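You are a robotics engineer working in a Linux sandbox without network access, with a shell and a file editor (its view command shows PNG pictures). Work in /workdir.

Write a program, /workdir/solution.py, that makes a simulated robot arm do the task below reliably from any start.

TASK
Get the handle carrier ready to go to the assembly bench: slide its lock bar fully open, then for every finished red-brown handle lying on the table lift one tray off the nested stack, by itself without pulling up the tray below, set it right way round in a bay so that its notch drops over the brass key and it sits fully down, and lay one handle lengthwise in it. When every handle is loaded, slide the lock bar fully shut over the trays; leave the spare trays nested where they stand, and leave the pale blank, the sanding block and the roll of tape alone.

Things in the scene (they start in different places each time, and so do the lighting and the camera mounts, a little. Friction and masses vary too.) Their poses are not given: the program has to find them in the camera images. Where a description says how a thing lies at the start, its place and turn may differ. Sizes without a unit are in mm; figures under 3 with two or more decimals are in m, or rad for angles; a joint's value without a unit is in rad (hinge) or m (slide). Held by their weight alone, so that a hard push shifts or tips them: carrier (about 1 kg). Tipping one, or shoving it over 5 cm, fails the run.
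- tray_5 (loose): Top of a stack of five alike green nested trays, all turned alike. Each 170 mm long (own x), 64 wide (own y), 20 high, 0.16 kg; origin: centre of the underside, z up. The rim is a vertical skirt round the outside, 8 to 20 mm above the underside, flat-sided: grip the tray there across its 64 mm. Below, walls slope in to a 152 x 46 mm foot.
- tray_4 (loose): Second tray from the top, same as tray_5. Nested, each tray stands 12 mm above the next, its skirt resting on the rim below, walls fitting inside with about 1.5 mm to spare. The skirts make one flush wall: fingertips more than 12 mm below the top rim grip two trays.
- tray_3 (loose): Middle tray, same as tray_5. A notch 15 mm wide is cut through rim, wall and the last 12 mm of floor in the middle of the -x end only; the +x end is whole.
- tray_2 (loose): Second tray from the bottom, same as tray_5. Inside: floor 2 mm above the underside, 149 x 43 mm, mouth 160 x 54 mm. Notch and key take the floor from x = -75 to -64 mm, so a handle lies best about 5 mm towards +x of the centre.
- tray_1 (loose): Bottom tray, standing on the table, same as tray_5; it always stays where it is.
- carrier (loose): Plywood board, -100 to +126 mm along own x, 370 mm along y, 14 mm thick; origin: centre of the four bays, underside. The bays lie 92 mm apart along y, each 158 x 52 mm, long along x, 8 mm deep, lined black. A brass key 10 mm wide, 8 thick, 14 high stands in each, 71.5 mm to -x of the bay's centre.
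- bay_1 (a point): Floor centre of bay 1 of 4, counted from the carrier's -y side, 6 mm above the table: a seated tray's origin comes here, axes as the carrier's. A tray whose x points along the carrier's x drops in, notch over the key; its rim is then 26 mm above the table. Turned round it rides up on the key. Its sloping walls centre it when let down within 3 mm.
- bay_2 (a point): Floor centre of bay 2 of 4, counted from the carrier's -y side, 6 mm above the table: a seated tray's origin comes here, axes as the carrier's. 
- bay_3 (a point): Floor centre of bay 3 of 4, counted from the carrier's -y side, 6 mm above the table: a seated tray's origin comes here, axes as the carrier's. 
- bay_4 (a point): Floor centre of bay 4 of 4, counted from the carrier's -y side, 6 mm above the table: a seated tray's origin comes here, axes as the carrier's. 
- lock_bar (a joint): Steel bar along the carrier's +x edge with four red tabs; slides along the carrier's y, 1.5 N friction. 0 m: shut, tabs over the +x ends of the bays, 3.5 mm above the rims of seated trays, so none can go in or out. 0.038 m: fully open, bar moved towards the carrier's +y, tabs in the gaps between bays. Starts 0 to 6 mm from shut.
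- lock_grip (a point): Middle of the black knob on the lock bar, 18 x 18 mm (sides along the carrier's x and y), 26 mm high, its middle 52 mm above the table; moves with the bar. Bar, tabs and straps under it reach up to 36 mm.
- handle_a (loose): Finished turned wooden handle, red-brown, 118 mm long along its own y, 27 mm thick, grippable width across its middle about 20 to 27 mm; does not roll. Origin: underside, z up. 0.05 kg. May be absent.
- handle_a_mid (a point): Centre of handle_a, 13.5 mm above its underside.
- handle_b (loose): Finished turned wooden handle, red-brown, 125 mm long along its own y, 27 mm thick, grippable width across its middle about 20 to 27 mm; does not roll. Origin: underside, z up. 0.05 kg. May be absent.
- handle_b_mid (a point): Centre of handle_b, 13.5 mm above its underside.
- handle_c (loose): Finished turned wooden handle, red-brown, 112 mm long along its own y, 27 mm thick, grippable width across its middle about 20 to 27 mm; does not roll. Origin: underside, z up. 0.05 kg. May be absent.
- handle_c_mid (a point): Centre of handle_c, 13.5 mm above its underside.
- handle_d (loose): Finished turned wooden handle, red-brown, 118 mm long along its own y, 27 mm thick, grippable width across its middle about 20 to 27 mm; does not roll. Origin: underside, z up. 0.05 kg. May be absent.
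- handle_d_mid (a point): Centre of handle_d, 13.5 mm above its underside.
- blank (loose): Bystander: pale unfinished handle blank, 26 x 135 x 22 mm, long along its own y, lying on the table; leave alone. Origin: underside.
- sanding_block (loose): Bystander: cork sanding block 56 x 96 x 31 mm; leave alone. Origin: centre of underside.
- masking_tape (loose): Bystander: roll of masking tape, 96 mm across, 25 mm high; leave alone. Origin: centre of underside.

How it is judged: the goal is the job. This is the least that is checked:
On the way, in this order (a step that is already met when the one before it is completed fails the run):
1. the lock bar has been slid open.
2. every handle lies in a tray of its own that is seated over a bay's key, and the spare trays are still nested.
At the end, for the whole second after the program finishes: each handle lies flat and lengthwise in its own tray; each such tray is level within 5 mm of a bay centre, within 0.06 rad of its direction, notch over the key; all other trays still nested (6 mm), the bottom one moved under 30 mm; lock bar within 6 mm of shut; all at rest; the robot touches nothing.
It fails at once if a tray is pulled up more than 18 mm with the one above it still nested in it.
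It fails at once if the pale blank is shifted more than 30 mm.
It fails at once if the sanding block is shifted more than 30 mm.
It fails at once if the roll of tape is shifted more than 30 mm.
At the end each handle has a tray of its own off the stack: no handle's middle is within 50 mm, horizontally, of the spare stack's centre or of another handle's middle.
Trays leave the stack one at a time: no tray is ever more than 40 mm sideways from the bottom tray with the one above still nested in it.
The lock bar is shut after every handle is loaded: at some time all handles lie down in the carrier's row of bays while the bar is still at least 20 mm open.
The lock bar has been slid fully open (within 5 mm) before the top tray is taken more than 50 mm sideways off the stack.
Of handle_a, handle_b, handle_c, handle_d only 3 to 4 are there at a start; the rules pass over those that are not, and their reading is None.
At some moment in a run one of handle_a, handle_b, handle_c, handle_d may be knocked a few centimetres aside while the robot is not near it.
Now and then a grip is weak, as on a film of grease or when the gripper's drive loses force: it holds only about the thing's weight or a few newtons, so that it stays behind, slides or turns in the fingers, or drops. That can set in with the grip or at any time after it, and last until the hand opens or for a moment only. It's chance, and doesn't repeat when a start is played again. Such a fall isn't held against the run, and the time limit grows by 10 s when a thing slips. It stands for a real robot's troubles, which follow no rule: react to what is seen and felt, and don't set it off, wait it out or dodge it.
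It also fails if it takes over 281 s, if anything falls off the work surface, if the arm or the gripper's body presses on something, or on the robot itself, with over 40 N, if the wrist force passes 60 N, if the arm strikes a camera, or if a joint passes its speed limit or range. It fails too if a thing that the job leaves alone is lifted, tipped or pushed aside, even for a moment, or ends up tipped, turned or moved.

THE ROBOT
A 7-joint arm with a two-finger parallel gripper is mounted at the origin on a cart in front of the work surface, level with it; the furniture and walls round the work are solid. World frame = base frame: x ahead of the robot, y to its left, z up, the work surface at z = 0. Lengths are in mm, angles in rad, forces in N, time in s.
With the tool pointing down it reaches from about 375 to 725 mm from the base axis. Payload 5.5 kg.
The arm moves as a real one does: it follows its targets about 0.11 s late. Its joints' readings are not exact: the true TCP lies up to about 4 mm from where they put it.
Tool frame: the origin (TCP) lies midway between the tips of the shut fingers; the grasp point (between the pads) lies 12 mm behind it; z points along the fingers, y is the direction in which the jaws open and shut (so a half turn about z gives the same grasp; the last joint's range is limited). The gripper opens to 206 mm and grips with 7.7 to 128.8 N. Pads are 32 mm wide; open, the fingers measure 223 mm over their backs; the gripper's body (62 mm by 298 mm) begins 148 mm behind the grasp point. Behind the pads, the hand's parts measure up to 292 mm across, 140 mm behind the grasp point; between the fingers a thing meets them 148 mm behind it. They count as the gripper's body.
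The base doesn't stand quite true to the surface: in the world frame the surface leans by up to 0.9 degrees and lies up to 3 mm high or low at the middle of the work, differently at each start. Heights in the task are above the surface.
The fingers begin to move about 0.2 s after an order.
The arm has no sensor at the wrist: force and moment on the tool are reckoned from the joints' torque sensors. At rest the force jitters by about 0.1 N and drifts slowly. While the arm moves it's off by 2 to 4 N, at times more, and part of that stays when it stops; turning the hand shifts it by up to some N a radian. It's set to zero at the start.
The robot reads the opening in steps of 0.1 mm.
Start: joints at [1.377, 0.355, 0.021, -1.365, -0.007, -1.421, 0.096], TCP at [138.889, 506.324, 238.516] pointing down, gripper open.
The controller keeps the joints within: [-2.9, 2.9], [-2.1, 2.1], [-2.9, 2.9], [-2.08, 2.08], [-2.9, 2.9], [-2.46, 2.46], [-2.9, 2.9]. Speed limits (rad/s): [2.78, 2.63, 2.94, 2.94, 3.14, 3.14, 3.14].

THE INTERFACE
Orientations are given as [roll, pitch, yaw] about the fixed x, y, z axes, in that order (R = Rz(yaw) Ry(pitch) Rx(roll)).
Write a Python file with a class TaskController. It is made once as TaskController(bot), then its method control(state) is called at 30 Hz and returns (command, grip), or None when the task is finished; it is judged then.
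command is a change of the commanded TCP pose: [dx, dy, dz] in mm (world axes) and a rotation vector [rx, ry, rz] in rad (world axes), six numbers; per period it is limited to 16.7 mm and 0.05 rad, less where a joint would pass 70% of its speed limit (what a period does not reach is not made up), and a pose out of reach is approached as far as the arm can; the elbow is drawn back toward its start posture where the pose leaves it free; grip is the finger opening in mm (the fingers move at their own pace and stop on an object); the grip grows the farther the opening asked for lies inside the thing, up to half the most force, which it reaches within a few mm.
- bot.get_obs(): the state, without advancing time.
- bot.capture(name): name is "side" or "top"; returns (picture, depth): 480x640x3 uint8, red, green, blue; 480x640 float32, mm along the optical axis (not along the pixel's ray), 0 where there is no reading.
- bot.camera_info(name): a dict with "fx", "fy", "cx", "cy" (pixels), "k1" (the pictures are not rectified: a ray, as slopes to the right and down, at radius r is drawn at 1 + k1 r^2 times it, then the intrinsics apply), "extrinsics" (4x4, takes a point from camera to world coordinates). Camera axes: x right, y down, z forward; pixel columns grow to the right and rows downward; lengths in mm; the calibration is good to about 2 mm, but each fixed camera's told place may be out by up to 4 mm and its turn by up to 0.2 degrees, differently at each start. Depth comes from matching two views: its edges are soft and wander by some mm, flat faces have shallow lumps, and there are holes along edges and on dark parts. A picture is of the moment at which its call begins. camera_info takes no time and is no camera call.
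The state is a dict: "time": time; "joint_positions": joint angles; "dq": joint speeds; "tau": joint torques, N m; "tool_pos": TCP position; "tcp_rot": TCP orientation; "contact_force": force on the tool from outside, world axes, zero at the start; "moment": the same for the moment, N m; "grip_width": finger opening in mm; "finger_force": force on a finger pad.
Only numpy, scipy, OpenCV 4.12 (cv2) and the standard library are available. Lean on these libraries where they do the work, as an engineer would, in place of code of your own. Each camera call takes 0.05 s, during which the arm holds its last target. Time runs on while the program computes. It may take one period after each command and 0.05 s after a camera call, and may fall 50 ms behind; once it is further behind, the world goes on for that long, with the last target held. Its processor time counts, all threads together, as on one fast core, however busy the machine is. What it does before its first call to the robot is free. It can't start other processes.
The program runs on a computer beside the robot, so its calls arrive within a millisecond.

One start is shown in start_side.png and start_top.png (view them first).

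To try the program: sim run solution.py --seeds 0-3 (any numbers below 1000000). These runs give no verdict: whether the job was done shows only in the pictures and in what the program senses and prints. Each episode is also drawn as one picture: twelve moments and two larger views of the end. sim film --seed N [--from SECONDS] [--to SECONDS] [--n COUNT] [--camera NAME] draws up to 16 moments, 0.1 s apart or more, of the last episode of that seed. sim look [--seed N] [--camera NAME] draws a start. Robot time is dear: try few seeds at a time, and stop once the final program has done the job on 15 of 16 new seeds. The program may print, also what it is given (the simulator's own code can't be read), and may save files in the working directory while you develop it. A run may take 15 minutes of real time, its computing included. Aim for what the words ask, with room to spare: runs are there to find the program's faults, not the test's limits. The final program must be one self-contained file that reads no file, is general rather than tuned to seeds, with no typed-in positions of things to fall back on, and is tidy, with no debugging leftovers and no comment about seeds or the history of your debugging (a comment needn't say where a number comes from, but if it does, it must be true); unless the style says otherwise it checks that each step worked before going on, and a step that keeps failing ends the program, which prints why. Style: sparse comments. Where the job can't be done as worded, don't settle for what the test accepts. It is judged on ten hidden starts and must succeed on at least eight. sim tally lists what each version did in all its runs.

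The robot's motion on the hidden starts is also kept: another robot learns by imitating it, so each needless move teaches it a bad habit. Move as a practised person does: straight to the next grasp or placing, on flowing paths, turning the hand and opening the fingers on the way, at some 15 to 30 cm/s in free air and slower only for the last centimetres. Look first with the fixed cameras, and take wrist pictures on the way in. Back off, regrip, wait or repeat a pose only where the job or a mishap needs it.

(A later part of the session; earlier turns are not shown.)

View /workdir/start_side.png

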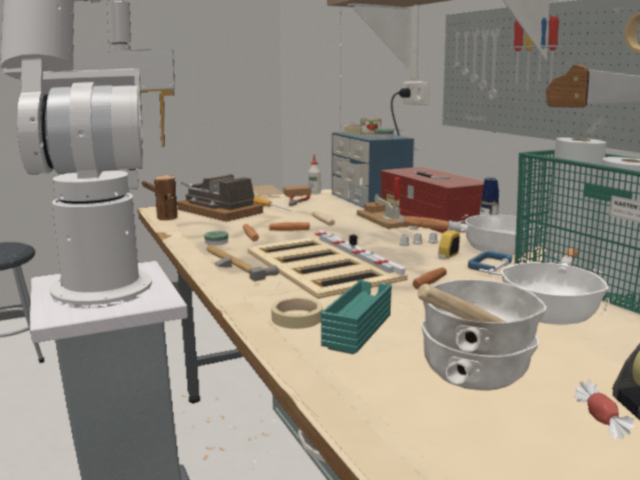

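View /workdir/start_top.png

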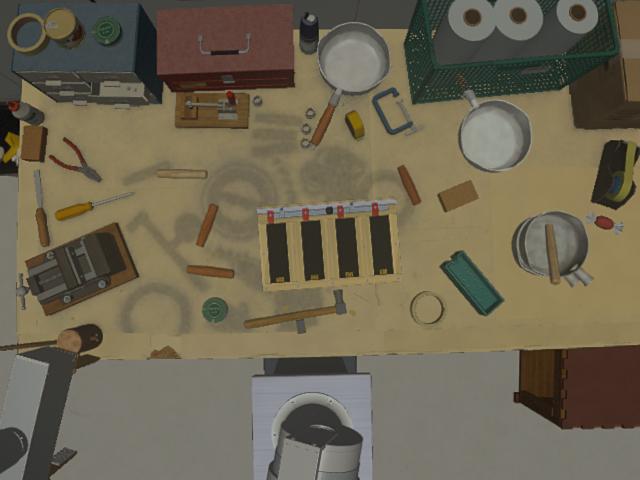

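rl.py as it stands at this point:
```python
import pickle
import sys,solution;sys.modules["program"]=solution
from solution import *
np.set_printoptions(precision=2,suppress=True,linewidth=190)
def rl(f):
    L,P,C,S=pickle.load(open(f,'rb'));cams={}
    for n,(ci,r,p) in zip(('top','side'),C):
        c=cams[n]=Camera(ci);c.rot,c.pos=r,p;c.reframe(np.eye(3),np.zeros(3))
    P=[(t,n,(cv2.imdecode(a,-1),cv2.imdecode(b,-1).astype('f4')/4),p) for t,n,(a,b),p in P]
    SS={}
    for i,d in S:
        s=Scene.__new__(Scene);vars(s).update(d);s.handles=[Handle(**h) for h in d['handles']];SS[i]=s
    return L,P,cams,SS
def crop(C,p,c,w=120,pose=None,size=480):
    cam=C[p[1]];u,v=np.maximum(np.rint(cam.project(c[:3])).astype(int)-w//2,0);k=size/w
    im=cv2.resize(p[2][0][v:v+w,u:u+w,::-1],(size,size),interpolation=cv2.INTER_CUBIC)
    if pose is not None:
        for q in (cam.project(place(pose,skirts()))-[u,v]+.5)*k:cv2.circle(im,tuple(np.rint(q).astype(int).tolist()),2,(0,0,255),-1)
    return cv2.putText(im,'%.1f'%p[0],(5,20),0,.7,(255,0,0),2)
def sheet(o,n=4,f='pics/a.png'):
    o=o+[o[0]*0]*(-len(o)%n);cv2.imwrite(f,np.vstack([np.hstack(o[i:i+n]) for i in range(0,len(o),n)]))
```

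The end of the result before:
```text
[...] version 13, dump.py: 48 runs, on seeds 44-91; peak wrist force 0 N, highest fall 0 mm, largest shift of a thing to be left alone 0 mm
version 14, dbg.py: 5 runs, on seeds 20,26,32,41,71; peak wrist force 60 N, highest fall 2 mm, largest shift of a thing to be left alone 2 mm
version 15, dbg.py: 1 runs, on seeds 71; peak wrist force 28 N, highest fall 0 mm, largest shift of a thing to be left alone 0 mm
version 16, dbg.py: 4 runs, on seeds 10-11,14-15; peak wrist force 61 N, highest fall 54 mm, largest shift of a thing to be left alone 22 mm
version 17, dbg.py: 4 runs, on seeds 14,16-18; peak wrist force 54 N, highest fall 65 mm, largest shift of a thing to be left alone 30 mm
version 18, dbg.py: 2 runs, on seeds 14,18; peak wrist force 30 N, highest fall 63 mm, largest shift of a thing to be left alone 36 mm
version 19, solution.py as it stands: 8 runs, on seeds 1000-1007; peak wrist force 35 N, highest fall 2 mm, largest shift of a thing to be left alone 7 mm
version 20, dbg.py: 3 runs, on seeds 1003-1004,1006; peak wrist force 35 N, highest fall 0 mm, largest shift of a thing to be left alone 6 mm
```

```bash
cd /workdir && sed -n 326,625p solution.py
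```

```bash
cd /workdir && sed -n 625,900p solution.py; cat dbg_tail.py
```

```bash
cd /workdir && cat > q.py <<'E'
from rl import *
L,P,C,S=rl('data/r_408_-351.pkl')
print([(i,round(p[0],1),p[1]) for i,p in enumerate(P)])
for i in sorted(S):
    print(i,[(h.pose[:4].round(1).tolist(),h.bay) for h in S[i].handles if h.bay is None])
E
python q.py
```

```text
        level = cv2.medianBlur(np.where(self.valid, self.height, 0).astype(np.float32), 5)
        for pose, count in known:
            rim = 8 + TRAY_PITCH * count
            hollow = self.body_mask(pose, grid([-68, 68], [-15, 15], [rim - 9]))
            mask &= ~self.body_mask(pose, skirts(count)) | (level > pose[2] + rim + np.where(hollow, -11, 0))
        mask = cv2.morphologyEx(cv2.medianBlur(mask.astype(np.uint8), 5), cv2.MORPH_CLOSE, np.ones((7, 7)))
        px = max(blobs(mask, 400), key=lambda b: len(b[0]), default=None)
        if px is None:
            return None
        z = max(np.median(level[px]) - 8, 0)
        centre, yaw, _, _ = oblong(self.cam.at_height(px, z + 14))
        fits = [self.fit_tray(shifted(make_pose(centre, z, yaw), x), 1, (6, 3, 1.5)) for x in (0, -20, 20)]
        pose = max(fits, key=lambda f: len(f[1]))[0]
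        for _ in range(2):
            pose, pts = self.fit_tray(self.level_tray(pose), 1, (3, 1.5))
        return self.notch_behind(pose) if len(pts) > 35 and self.sees_tray(pose) > 0.95 else None

    def crowded_side(self, tray):
        """The side, +1 or -1 along the tray's y, that alone leaves no room for a finger, or 0."""
        right, left = (self.excess(tray, grid(range(-18, 19, 3), s * np.arange(43, 53, 3), [12]), 85) > 3
                       for s in (-1, 1))
        return int(left) - int(right)

    def level_tray(self, pose):
        """Height and lean of a tray, from its floor and its long rims."""
        back, front = (self.excess(pose, grid(s * np.arange(15, 56, 2.5), np.arange(-12, 13, 3), [2]))
                       for s in (-1, 1))
        right, left = (self.excess(pose, grid(np.arange(-55, 56, 2.5), s * np.arange(9, 18, 2), [2]))
                       for s in (-1, 1))
        pose = shifted(pose, z=(back + front) / 2)
        pose[4:] += (axes(pose) @ [(left - right) / 26, (back - front) / 70, 0])[:2]
        roll, pitch, _ = np.r_[pose[4:], 0] @ axes(upright(pose, 0))
        # A tray can lean no more than its height above the table allows.
        pose[2] = max(pose[2], 0)
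        roll = np.clip(roll, -pose[2] / 23, pose[2] / 23) * (abs(roll) > 0.16)
        pitch = np.clip(pitch, -pose[2] / 76, pose[2] / 76) * (abs(pitch) > 0.035)
        pose[4:] = (axes(upright(pose, 0)) @ np.clip([roll, pitch, 0], -0.6, 0.6))[:2]
        return pose

    def find_handles(self, clutter=None):
        """Tries several thresholds, as glare pales a handle and a brown neighbour merges with it."""
        free = self.cam.work_area & ~grow(self.redness > TAB_REDNESS + 0.1, 3)
        if clutter is not None:
            free &= ~clutter
        patches = [(px, least) for level, least in ((HANDLE_REDNESS, 0.29), (0.14, 0.22), (0.09, 0.17), (0.26, 0.29))
                   for px in blobs(free & (self.redness > level), 170)]
        if clutter is not None:
            patches += [(part, least) for px, least in patches if 520 < len(px[0]) < 1200 for part in self.split(px)]
        found = []
        for px, least in patches:
            centre = self.cam.at_height(px, 15).mean(0)
            if (np.median(self.redness[px]) > least
                    and all(np.linalg.norm(centre[:2] - h.pose[:2]) > 17 for h in found)):
                found += filter(None, [self.measure_handle(px)])
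        return found

    def lies_free(self, handle):
        """Whether bare table shows on every side, unlike round a brown part of some tool."""
        beyond = handle.length / 2 + np.array([14, 18, 22])
        margins = [grid(np.arange(-50, 51, 4), [24 * s, 28 * s], [0]) for s in (-1, 1)]
        margins += [grid(beyond * s, [-4, 0, 4], [0]) for s in (-1, 1)]
        bare = [self.excess(upright(handle.pose, 14), pts, 25) < -5 for pts in margins]
        return handle.pose[2] < 10 and all(bare[:2]) and any(bare[2:])

    def split(self, px):
        """Parts two handles that touch, by taking off the fullest strip."""
        for _ in range(2):
            if len(px[0]) < 170:
                return
            turns = np.linspace(0, np.pi, 60, endpoint=False)
            across = self.cam.at_height(px, 15)[:, :2] @ [np.cos(turns), np.sin(turns)]
            across = ((across - across.min(0)) / 2).astype(int)
            counts = np.array([np.bincount(a, minlength=across.max() + 1) for a in across.T], float)
            counts = ndimage.convolve1d(counts, [-1] * 2 + [1] * 13 + [-1] * 2, mode="constant")
            turn, middle = np.unravel_index(counts.argmax(), counts.shape)
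            strip = abs(across[:, turn] - middle) <= 6
            yield px[0][strip], px[1][strip]
            px = px[0][~strip], px[1][~strip]

    def measure_handle(self, px):
        if self.hidden[px].mean() > 0.02 or self.valid[px].mean() < 0.3:
            return None
        z = max(np.median(self.height[px][self.valid[px]]) - 21, 0)
        pts = self.cam.at_height(px, z + 15)
        centre, yaw, length, width = oblong(pts)
        if not (92 < length < 138 and 15 < width < 31 and np.hypot(*centre[:2]) < REACH):
            return None
        pose = make_pose(centre, z, yaw)
        low, high = np.percentile(local(pose, pts)[:, 0], [1, 99])
        pose = shifted(pose, (low + high) / 2)
        back, front = (self.excess(pose, grid(s * np.arange(20, 46, 2), [-3, 0, 3], [23.5])) for s in (-1, 1))
        pose[2] += (back + front) / 2
        if pose[2] < 7:
            pose[2] = 0
        elif abs(back - front) > 6:
            pose[4:] = axes(pose)[:2, 1] * np.arctan((back - front) / 65)
        return Handle(pose, high - low + 4, self)

    @cached_property
    def obstacles(self):
        """Heights, with the handles' outlines taken from colour, which is sharper than depth."""
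        level = cv2.medianBlur(np.where(self.valid & ~self.hidden, self.height, 0).astype(np.float32), 3)
        red = self.redness > HANDLE_REDNESS
        return np.where(red, np.maximum(level, 24), np.where(grow(red, 5) & ~self.green, 0, level))


class Grasp(NamedTuple):
    """The hand's place in a handle's frame (x along the handle), and how wide it opens."""
    x: float
    y: float
    opening: float
    tip_z: float = HANDLE_TIP_Z
    by_ends: bool = False


PLAIN_GRASP = Grasp(0, 0, 56)


@dataclass(eq=False)
class Handle:
    """`view` is the last picture that showed it where it lies, `in_view` whether that is the latest."""
    pose: np.ndarray
    length: float
    view: View
    known: bool = True
    in_view: bool = True
    bay: int = None
    blocked: tuple = ()

    def cost(self, grasp, carrier):
        along, out = np.arange(-21, 22, 3), grasp.opening / 2 + np.linspace(-2, FINGER_THICKNESS + 3, 6)
        over = 0
        for s in (-1, 1):
            spot = grid(s * out, along, [0]) if grasp.by_ends else grid(along, s * out, [0])
            pts = place(self.pose, spot + [grasp.x, grasp.y, grasp.tip_z])
            on_board = (abs(local(carrier, pts) - BOARD.mean(0)) < np.ptp(BOARD, axis=0) / 2)[:, :2].all(1)
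            below = self.view.obstacles[self.view.pixels(pts + 6 * UP)]
            below[on_board & (below < 19)] = 14
            over = max(over, np.percentile(below - pts[:, 2], 96))
        awkward = 7 if grasp.by_ends else 0.1 * (abs(grasp.x) + 56 - grasp.opening) + 5 * (grasp.tip_z > 12)
        failures = sum(g._replace(opening=grasp.opening) == grasp for g in self.blocked)
        return over + min(2 * over, 8) + awkward + 15 * failures

    def best_grasp(self, carrier):
        if self.cost(PLAIN_GRASP, carrier) < 2:
            return PLAIN_GRASP
        grasps = [Grasp(x, 0, opening) for x in (0, -14, 14, -28, 28, -40, 40, -50, 50) for opening in (56, 46, 37)]
        # Higher grasps clear the carrier's edge or, with the handle held by its ends, the key.
        grasps += [Grasp(0, 0, opening, 17) for opening in (46, 37)]
        grasps += [Grasp(0, y, self.length + 20, 12, True) for y in (0, -6, 6, -11, 11)]
        return min(grasps, key=lambda g: self.cost(g, carrier))


class Scene:
    """What is known of the things, kept up to date from whatever the arm leaves in view."""

    def __init__(self, view):
        self.carrier, self.stack = view.find_carrier(), view.find_stack()
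        self.handles = [h for h in view.find_handles() if view.lies_free(h)]
        if not 3 <= len(self.handles) <= 4:
            raise Failure(f"expected 3 or 4 handles, but see {len(self.handles)}")
        self.bar = view.bar_opening(self.carrier)
        if self.bar is None:
            raise Failure("cannot find the lock bar's tabs")
        self.knob_shut = view.find_knob(self.carrier) - [0, self.bar, 0]
        self.clutter = view.hidden | grow(cv2.medianBlur(view.redness, 3) > 0.11, 3)
        for h in self.handles:
            self.clutter &= ~view.body_mask(h.pose, grid([-72, 72], [-22, 22], [14]))
        self.clutter &= ~grow(view.body_mask(self.carrier, BOARD), 5)
        self.stacked = TRAYS
        self.filled, self.checked = set(), set()
        self.stray, self.crowded = None, 0

    def bay(self, i):
        return shifted(self.carrier, 0, BAY_Y[i], BAY_FLOOR)

    def knob(self):
        return shifted(self.carrier, *(self.knob_shut + [0, self.bar, 0]))

    def top_tray(self):
        return shifted(self.stack, z=TRAY_PITCH * (self.stacked - 1))

    def empty_bays(self):
        return [i for i in range(4) if i not in self.filled]

    def empty_trays(self):
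        return sorted(self.filled - {h.bay for h in self.handles})

    def tray_astray(self):
        return self.stacked + len(self.filled) < TRAYS

    def loaded(self):
        return not self.tray_astray() and all(h.known and h.bay is not None for h in self.handles)

    def all_known(self):
        return (self.checked == self.filled and all(h.known and h.view for h in self.handles)
                and (self.stray is not None or not self.tray_astray()))

    def update(self, view):
        self.update_carrier(view)
        self.update_bays(view)
        if self.tray_astray():
            self.update_stray(view)
        elif view.sees_tray(self.stack, self.stacked) == 1:
            pose, pts = view.fit_tray(self.stack, self.stacked, (6, 1.5))
            if len(pts) > 80:
                self.stack = pose
        self.update_handles(view)

    def update_carrier(self, view):
        empty = self.empty_bays()
        self.carrier = view.fit_carrier(self.carrier, empty, self.filled if len(empty) < 2 else [])
        opening = view.bar_opening(self.carrier)
        if opening is not None:
            self.bar = opening

    def is_seated(self, view, i):
        bay = self.bay(i)
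        pose, pts = view.fit_tray(bay)
        pose = view.notch_behind(pose)
        if len(pts) < 70 or np.linalg.norm(pose[:2] - bay[:2]) > 4 or abs(wrap(pose[3] - bay[3])) > 0.045:
            return False
        floor = place(bay, grid(np.arange(-55, 56, 3), np.arange(-12, 13, 3), [2]))
        if view.green[view.pixels(floor)].mean() > 0.9:
            return view.level_tray(pose)[2] < BAY_FLOOR + 4.5
        rims = grid(np.arange(-70, 71, 3), [-28, 28], [TRAY_HEIGHT])
        return view.green[view.pixels(place(bay, rims))].mean() > 0.5 and view.excess(bay, rims) < 3

    def update_bays(self, view):
        for i in self.filled - self.checked:
            if view.sees_tray(self.bay(i)) > 0.95:
                if self.is_seated(view, i):
                    self.checked.add(i)
                else:
                    print(f"the tray in bay {i + 1} is not seated")
                    self.filled.remove(i)

    def update_stray(self, view):
        known = [(self.stack, self.stacked)] + [(self.bay(i), 1) for i in self.filled]
        pose = view.find_stray_tray(known)
        if pose is None:
            return
        self.stray, self.crowded = pose, view.crowded_side(pose)
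        for i in self.empty_bays():
            if np.linalg.norm(pose[:2] - self.bay(i)[:2]) < 8 and self.is_seated(view, i):
                self.filled.add(i)
                self.checked.add(i)
                self.stray = None
        nested = shifted(self.top_tray(), z=TRAY_PITCH)
        if (np.linalg.norm(pose[:2] - nested[:2]) < 10 and abs(pose[2] - nested[2]) < 4
                and abs(wrap(pose[3] - nested[3], np.pi)) < 0.1):
            self.stacked += 1
            self.stack = view.fit_tray(self.stack, self.stacked)[0]
            self.stray = None

    def update_handles(self, view):
        found = view.find_handles(self.clutter)
        distance = np.array([[np.linalg.norm(h.pose[:2] - f.pose[:2]) for f in found] for h in self.handles])
        matches = dict(zip(*linear_sum_assignment(np.sqrt(distance))))
        for i, h in enumerate(self.handles):
            if i in matches:
                seen = found[matches[i]]
                h.pose, h.length, h.view, h.known, h.in_view = seen.pose, seen.length, view, True, True
                h.bay = self.bay_holding(h)
                continue
            spine = grid(np.arange(-48, 49, 6), [0], [15])
            px = view.pixels(place(h.pose, spine))
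            red = view.redness[px] > HANDLE_REDNESS / 2
            h.in_view = False
            if (view.sees(h.pose, spine) & ~red & (view.height[px] < 60)).sum() > 2:
                h.known = False
        for i in self.filled:
            for extra in sorted((h for h in self.handles if h.bay == i and h.known), key=lambda h: h.pose[2])[1:]:
                extra.bay, extra.known = None, extra.view is not None

    def bay_holding(self, handle):
        for i in self.filled:
            ends = local(self.bay(i), place(handle.pose, grid([-handle.length / 2, handle.length / 2], [0], [0])))
            x, y, z = ends[ends[:, 0].argsort()].T
            on_key = x[0] < -71 and abs(y[0]) < 13 and z.mean() > 5
            if abs(x).max() < 80 and abs(y).max() < 17 and z.mean() < 9 and z.max() < 14 and not on_key:
                return i
        return None


class Stroke:
    """A straight move with soft ends. Strokes that overlap add up to a flowing path."""

    def __init__(self, delta, speed, turn_rate, ramp):
        length, turn = np.linalg.norm(delta[:3]), np.linalg.norm(delta[3:])
        self.delta, self.t = delta, 0.0
        self.ramp = ramp or float(np.clip(min(speed / 300, np.sqrt(length / 300)) + turn / 2, 0.2, 0.65))
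        self.cruise = max(length / speed, turn / turn_rate, self.ramp)

    def left(self):
        return self.cruise + self.ramp - self.t

    def share(self):
        t = np.maximum([self.t, self.t - self.cruise], 0)
        u = np.minimum(t, self.ramp)
```

```text
        u = np.minimum(t, self.ramp)
        run = t - u / 2 - self.ramp / (2 * np.pi) * np.sin(np.pi * u / self.ramp)
        return (run[0] - run[1]) / self.cruise

    def advance(self, dt):
        before = self.share()
        self.t += dt
        return self.delta * (self.share() - before)


class Arm:
    """Moves the fingertips in the table frame. Methods that take time are generators."""

    def __init__(self, state, tilt, origin):
        self.state, self.tilt, self.origin = state, tilt, origin
        self.grip = state["grip_width"]
        self.strokes, self.pace, self.saturated = [], 1.0, False
        self.lifts, self.pad_forces = deque([0.0], 14), deque([0.0], 2)
        self.offset_xy, self.touches = np.zeros(2), {}
        self.sent = np.array(state["tool_pos"], float), Rotation.from_euler("xyz", state["tcp_rot"])
        rot = tilt.T @ self.sent[1].as_matrix()
        self.target = np.r_[self.reading(), np.arctan2(rot[1, 0], rot[0, 0]), rot[1, 2], -rot[0, 2]]
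        self.goal = self.target.copy()

    def sense(self, state):
        self.state = state
        self.lifts.append(state["contact_force"][2])
        self.pad_forces.append(state["finger_force"])
        self.saturated |= bool((abs(state["dq"]) > 0.62 * JOINT_SPEEDS).any()
                               or abs(state["joint_positions"][6]) > WRIST_RANGE + 0.03
                               or not 370 < np.hypot(*self.target[:2]) < 730)

    def command(self):
        for stroke in self.strokes:
            self.target = self.target + stroke.advance(DT * self.pace)
        self.strokes = [s for s in self.strokes if s.left() > 0]
        pos = self.tilt @ self.target[:3] + self.origin
        rot = Rotation.from_matrix(self.tilt @ axes(self.target) * [1, -1, -1])
        step, turn = pos - self.sent[0], (rot * self.sent[1].inv()).as_rotvec()
        share = 1 / max(1, np.linalg.norm(step) / 16, np.linalg.norm(turn) / 0.049)
        self.sent = self.sent[0] + share * step, Rotation.from_rotvec(share * turn) * self.sent[1]
        return share * np.r_[step, turn], float(self.grip)

    def reading(self):
        return self.tilt.T @ (self.state["tool_pos"] - self.origin)

    def offset(self, pose):
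        """What the joints read there, less what the camera sees."""
        if not self.touches:
            return np.r_[self.offset_xy, 0]
        y, dz = np.array(list(self.touches.values())).T
        slope = ((y - y.mean()) * dz).sum() / (((y - y.mean()) ** 2).sum() + 200 ** 2)
        return np.r_[self.offset_xy, dz.mean() + slope * (pose[1] - y.mean())]

    def pose(self):
        p = self.reading()
        return np.r_[p - self.offset(p), self.target[3:]]

    def heading_for(self):
        return np.r_[self.goal[:3] - self.offset(self.goal), self.goal[3:]]

    def note_height(self, name, z):
        _, y, read = self.reading()
        # A tray may have slid in the fingers, so a later touch may correct the first only a little.
        known = self.offset(self.target)[2]
        self.touches[name] = y, np.clip(read - z, known - 2, known + 2) if self.touches else read - z

    def wrist_angle(self, pose):
        return np.arctan2(pose[1], pose[0]) + WRIST_ZERO - pose[3]

    def pressing(self, force):
        return self.lifts[-1] - np.median(list(self.lifts)[:7]) > force

    def landed(self):
        return self.pressing(5) or self.dropped()

    def touching(self):
        return self.state["finger_force"] > 0.2 or self.pressing(7)

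    def dropped(self):
        return max(self.pad_forces) < 0.02

    def glide(self, pose, speed, blend=0.0, until=None, turn_rate=TURN_RATE, ramp=None):
        """Returns `blend` seconds before arriving, or with True as soon as `until` holds."""
        goal = np.r_[pose[:3] + self.offset(pose), pose[3:]]
        self.strokes.append(Stroke(goal - self.goal, speed, turn_rate, ramp))
        self.goal = goal
        while any(s.left() > blend for s in self.strokes):
            yield
            if until and until():
                return True
        return False

    def travel(self, pose, until=None, blend=0.4):
        # Past the last joint's range the elbow has to swing, which takes more time.
        if max(abs(self.wrist_angle(p)) for p in (pose, self.goal)) > WRIST_RANGE:
            return (yield from self.glide(pose, FAST, blend, until, 1.1, 1.6))
        return (yield from self.glide(pose, FAST, blend, until))

    def feel(self, pose, speed, until, blend=0.0):
        """A slow move that stops dead on contact."""
        touched = yield from self.glide(pose, speed, blend, until)
        if touched:
            self.ease(3)
        return touched

    def ease(self, lift):
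        """Stops, aiming a little higher so that the arm does not creep on downwards."""
        self.strokes = []
        self.target[2] = self.reading()[2] + lift
        self.goal = self.target.copy()

    def brake(self):
        for self.pace in np.linspace(0.9, 0.1, 9):
            yield
        self.strokes, self.pace, self.goal = [], 1.0, self.target.copy()

    def wait(self, seconds, until=None):
        for _ in range(round(seconds / DT)):
            if until and until():
                return True
            yield
        return False

    def resync(self):
        """Makes up for commands that the controller cut short at a joint's limit."""
        if self.saturated:
            yield from self.wait(3, lambda: not self.strokes)
            yield from self.wait(0.8)
            self.sent = np.array(self.state["tool_pos"], float), Rotation.from_euler("xyz", self.state["tcp_rot"])
            self.saturated = False

    def close_on(self, width):
        """Waits for the fingers to shut; True if they hold something at least that wide."""
        yield from self.wait(1, lambda: self.state["finger_force"] > 12 or self.state["grip_width"] < width)
        return self.state["grip_width"] > width

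    def release(self, opening):
        self.grip = opening
        yield from self.wait(0.8, lambda: self.state["grip_width"] > opening - 2.5)


class TaskController:
    def __init__(self, bot):
        self.bot, self.arm, self.scene = bot, None, None
        self.top, self.side = Camera(bot.camera_info("top")), Camera(bot.camera_info("side"))
        self.backdrop = self.home = self.sideways = self.knob_reading = None
        self.tray_trim = np.zeros(6)
        self.mishaps, self.dragged = Counter(), False
        self.steps = self.run()

    def control(self, state):
        if self.arm:
            self.arm.sense(state)
        try:
            next(self.steps)
        except StopIteration:
            return None
        except Failure as reason:
            print(f"giving up: {reason}")
            return None
        return self.arm.command()

    def run(self):
        self.first_look()
        scene = self.scene
        while True:
            loose = [h for h in scene.handles if h.bay is None]
            if scene.loaded() and scene.bar > BAR_SLACK:
                yield from self.shut_bar()
            elif scene.loaded() and scene.all_known():
                print(f"done: {len(scene.handles)} handles loaded, lock bar shut")
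                return
            elif not loose and not scene.tray_astray():
                yield from self.survey("the load cannot be confirmed")
            elif scene.bar < BAR_TRAVEL - BAR_SLACK:
                yield from self.open_bar()
            elif scene.tray_astray() and scene.stray is None:
                yield from self.survey("a tray is out of sight")
            elif scene.tray_astray() and scene.crowded and scene.stray[2] < 17 and not self.dragged:
                yield from self.drag_clear()
            elif scene.tray_astray() or not scene.empty_trays():
                yield from self.move_tray()
            elif any(h.known for h in loose):
                yield from self.move_handle([h for h in loose if h.known])
            else:
                yield from self.survey("a handle is out of sight")

    def mishap(self, what):
        print(what)
        key = what, sum(h.bay is not None and h.known for h in self.scene.handles)
        self.mishaps[key] += 1
        if self.mishaps[key] > 4:
            raise Failure(f"again and again, {what}")

    def first_look(self):
        top = self.top
        self.backdrop = self.bot.capture("side")[0]
        picture, depth = self.bot.capture("top")
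        tilt, origin = top.table_plane(depth)
        top.reframe(tilt, origin)
        view = View(top, picture, depth)
        top.depth_scale = view.scale(view.find_carrier())
        nearer = (1 - top.depth_scale) * top.pos[2] * UP
        top.reframe(np.eye(3), nearer)
        origin = origin + tilt @ nearer
        self.side.reframe(tilt, origin)
        self.scene = Scene(View(top, picture, depth))
        self.arm = Arm(self.bot.get_obs(), tilt, origin)
        self.home = self.arm.pose()

    def view(self, name):
        self.arm.state = self.bot.get_obs()
        return View(getattr(self, name), *self.bot.capture(name))

    def look(self):
        self.scene.update(self.view("top"))

    def survey(self, why):
        """After a mishap, swings out of the top camera's way until everything is found again."""
        arm, scene = self.arm, self.scene
        self.mishap(why)
        scene.checked.clear()
        scene.stray = None
        yield from self.rise()
        last = np.arctan2(self.home[1], self.home[0])
        bearing = np.arctan2(arm.goal[1], arm.goal[0])
        while True:
            bearing = min(max(bearing + 0.6, 0.6), last)
            spot = np.hypot(*self.home[:2]) * np.array([np.cos(bearing), np.sin(bearing)])
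            yaw = np.clip(arm.goal[3], bearing - 1.5, bearing + 1.5)
            yield from arm.travel(make_pose(spot, np.interp(bearing, [0.6, last], [140, self.home[2]]), yaw), blend=0)
            self.look()
            if scene.all_known() or bearing == last:
                return

    def rise(self, until=None):
        pose = self.arm.heading_for()
        return (yield from self.arm.glide(upright(pose, max(pose[2], TRAVEL_Z)), 200, 0.4, until))

    def reach_knob(self, opening):
        self.arm.grip = opening
        pose = shifted(self.scene.knob(), z=-4)
        yield from self.arm.travel(upright(pose, TRAVEL_Z))
        yield from self.arm.glide(pose, 70, 0.15)

    def slide_knob(self, travel):
        """Grips the knob, slides it to its stop and lets go. Returns the joints' reading there."""
        arm = self.arm
        if not (yield from arm.wait(1.2, lambda: arm.state["finger_force"] > 2
                                    and arm.state["grip_width"] < KNOB_WIDTH + 0.3)):
            return None
        start, along = arm.reading(), np.sign(travel) * axes(arm.target)[:, 1]
        arm.target[2] = start[2]
        speed = 0.0
        for _ in range(round(8 / DT)):
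            # The carrier slips about as easily as the bar does, unless it is pressed down.
            force, here = arm.state["contact_force"][2], arm.reading()
            to_go = abs(travel) + 1 - (here - start) @ along
            if to_go < 0:
                break
            wanted = np.interp(to_go, [4, 14], [15, 40]) * (force > HOLD_DOWN / 2)
            speed += np.clip(wanted - speed, -15, 5)
            arm.target[:3] += along * speed * DT + UP * np.clip(0.011 * (force - HOLD_DOWN), -0.4, 0.6)
            yield
        arm.target[:3] = arm.reading()
        arm.goal = arm.target.copy()
        arm.grip = KNOB_WIDTH + 22
        yield from arm.wait(0.5, lambda: arm.state["grip_width"] > KNOB_WIDTH + 1)
        return arm.reading()

    def open_bar(self):
        arm, scene = self.arm, self.scene
        yield from self.reach_knob(KNOB_WIDTH + 36)
        arm.grip = KNOB_WIDTH - LIGHT_SQUEEZE
        yield

import pickle,builtins
np.set_printoptions(precision=2,suppress=True,linewidth=200)
_C=TaskController
_T=[0]
def print(*a): builtins.print('%.1f'%_T[0],*a)
class Bot:
    def __init__(s,b): s.b=b;s.pics=[]
    def __getattr__(s,n): return getattr(s.b,n)
    def capture(s,n):
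        r=s.b.capture(n);s.pics.append((_T[0],n,r,s.c.arm and s.c.arm.pose()));return r
class TaskController(_C):
    def __init__(s,bot):
        super().__init__(Bot(bot));s.bot.c=s;s.log=[];s.g=None;s.scenes=[]
    def control(s,st):
        _T[0]=st['time'];r=super().control(st)
        if r is None:
            sc=s.scene
            print('off',s.arm.offset_xy,{k:np.round(v,1).tolist() for k,v in s.arm.touches.items()},'bar %.1f'%sc.bar,'car moved',(sc.carrier-s.c0)[[0,1,3]],'stack moved',(sc.stack-s.s0)[[0,1,3]])
            print(' h',*[np.r_[local(sc.bay(h.bay),h.pose[:3])].round(1) for h in sc.handles if h.bay is not None])
            L=np.array(s.log);F=np.linalg.norm(L[:,8:11],axis=1);print('peaks',[(round(L[i,0],1).item(),int(F[i])) for i in np.flatnonzero((F==ndimage.maximum_filter1d(F,61))&(F>22))])
            fn='data/r_%d_%d.pkl'%tuple(s.s0[:2]);print(fn)
            pickle.dump((np.array(s.log),[(t,n,(cv2.imencode('.png',r[0])[1],cv2.imencode('.png',(r[1]*4).clip(0,65000).astype('u2'))[1]),p) for t,n,r,p in s.bot.pics[:55]],[(s.bot.camera_info(n),getattr(s,n).rot,getattr(s,n).pos) for n in('top','side')],s.scenes[:45]),open(fn,'wb'));return r
        a=s.arm
        if not s.log: s.c0=s.scene.carrier;s.s0=s.scene.stack;print('n',len(s.scene.handles),'stack',s.s0[:4],'wrist %.2f'%wrap(a.wrist_angle(s.s0)),'bar %.1f'%s.scene.bar)
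        s.log.append(np.r_[st['time'],a.target[:4],a.reading()-a.target[:3],st['contact_force'],a.grip,st['grip_width'],st['finger_force']])
        if VERB and a.grip!=s.g: print('   grip %d'%a.grip,a.pose()[:4],'err',a.reading()-a.target[:3],'bar %.1f'%s.scene.bar)
        s.g=a.grip
        if np.linalg.norm(st['contact_force'])>40 and st['time']>getattr(s,'tf',0):
            s.tf=st['time']+1
            for l in s.log[-4:]:builtins.print('      ',' '.join('%6.2f'%v for v in l))
        return s.hook(r)
    def seat_tray(s,seat):
        r=yield from super().seat_tray(seat);print('  seat high %.1f'%(s.arm.pose()[2]-seat[2]),'trim',s.tray_trim[:2]);return r
    def calibrate(s):
        super().calibrate();print('  bar %.1f'%s.scene.bar,(s.scene.carrier-s.c0)[[0,1,3]])
    def pick_handle(s,h,g,*a):
        r=yield from super().pick_handle(h,g,*a);g==PLAIN_GRASP and s.arm.state['grip_width']<20 or print('  handle',tuple(g),'z %.1f w %.1f'%(s.arm.pose()[2],s.arm.state['grip_width']));return r
    def hook(s,r): return r
    def look(s):
        s.scenes.append((len(s.bot.pics),{k:(v.copy() if isinstance(v,set) else [dict(vars(h),view=None) for h in v] if k=='handles' else v) for k,v in vars(s.scene).items()}));super().look()
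    def measure_held_tray(s,t,b):
        r=super().measure_held_tray(t,b)
        if VERB:print('  trim',r[:4]*[1,1,1,100],r is not t)
        return r
    def handle_slide(s,*a):
        r=super().handle_slide(*a)
        if r:print('  slide',r)
        return r
```

```text
[(0, 0.0, 'side'), (1, 0.0, 'top'), (2, 4.0, 'side'), (3, 9.2, 'top'), (4, 12.0, 'top'), (5, 15.8, 'top'), (6, 17.6, 'top'), (7, 22.4, 'top'), (8, 25.4, 'side'), (9, 26.9, 'top'), (10, 31.1, 'top'), (11, 35.1, 'top'), (12, 36.8, 'top'), (13, 41.3, 'top'), (14, 44.0, 'side'), (15, 45.5, 'top'), (16, 49.9, 'top'), (17, 53.9, 'top'), (18, 55.5, 'top'), (19, 60.5, 'top'), (20, 63.6, 'side'), (21, 65.1, 'top'), (22, 69.6, 'top'), (23, 73.7, 'top'), (24, 75.3, 'top'), (25, 82.6, 'top'), (26, 90.7, 'top'), (27, 96.2, 'top'), (28, 98.6, 'side'), (29, 100.1, 'top'), (30, 102.7, 'top'), (31, 106.8, 'top')]
3 [([658.3, 277.1, 0.0, -2.5], None), ([533.7, -370.7, 0.0, 1.3], None), ([470.1, 303.2, 0.0, 1.9], None), ([340.9, 375.6, 0.0, 2.6], None)]
4 [([658.3, 277.1, 0.0, -2.5], None), ([533.7, -370.7, 0.0, 1.3], None), ([470.1, 303.4, 0.0, 1.9], None), ([341.1, 375.6, 0.0, 2.6], None)]
6 [([658.3, 277.2, 0.0, -2.5], None), ([533.7, -370.7, 0.0, 1.3], None), ([470.1, 303.2, 0.0, 1.9], None), ([341.1, 375.6, 0.0, 2.6], None)]
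7 [([658.3, 277.2, 0.0, -2.5], None), ([488.0, -350.2, 0.0, 1.0], None), ([470.1, 303.2, 0.0, 1.9], None), ([340.9, 375.7, 0.0, 2.6], None)]
9 [([658.3, 277.2, 0.0, -2.5], None), ([487.9, -350.4, 0.0, 1.0], None), ([470.2, 303.4, 0.0, 1.9], None)]
10 [([658.3, 277.2, 0.0, -2.5], None), ([488.0, -350.6, 0.0, 1.0], None), ([470.2, 303.4, 0.0, 1.9], None)]
12 [([658.3, 277.2, 0.0, -2.5], None), ([488.0, -350.6, 0.0, 1.0], None), ([470.1, 303.2, 0.0, 1.9], None)]
13 [([658.2, 277.0, 0.0, -2.5], None), ([488.0, -350.6, 0.0, 1.0], None), ([470.2, 303.2, 0.0, 1.9], None)]
15 [([488.1, -351.0, 0.0, 1.0], None), ([470.2, 303.2, 0.0, 1.9], None)]
16 [([488.1, -350.9, 0.0, 1.0], None), ([470.2, 303.4, 0.0, 1.9], None)]
18 [([488.1, -350.9, 0.0, 1.0], None), ([470.0, 303.2, 0.0, 1.9], None)]
19 [([488.7, -350.8, 0.0, 0.9], None), ([470.2, 303.1, 0.0, 1.9], None)]
21 [([488.5, -351.3, 0.0, 0.9], None)]
22 [([488.6, -351.3, 0.0, 0.9], None)]
24 [([488.6, -351.3, 0.0, 0.9], None)]
25 [([490.2, -352.2, 0.0, 0.9], None)]
26 [([490.2, -352.2, 0.0, 0.9], None)]
27 [([490.3, -352.4, 0.0, 0.9], None)]
29 []
30 []
31 []
```

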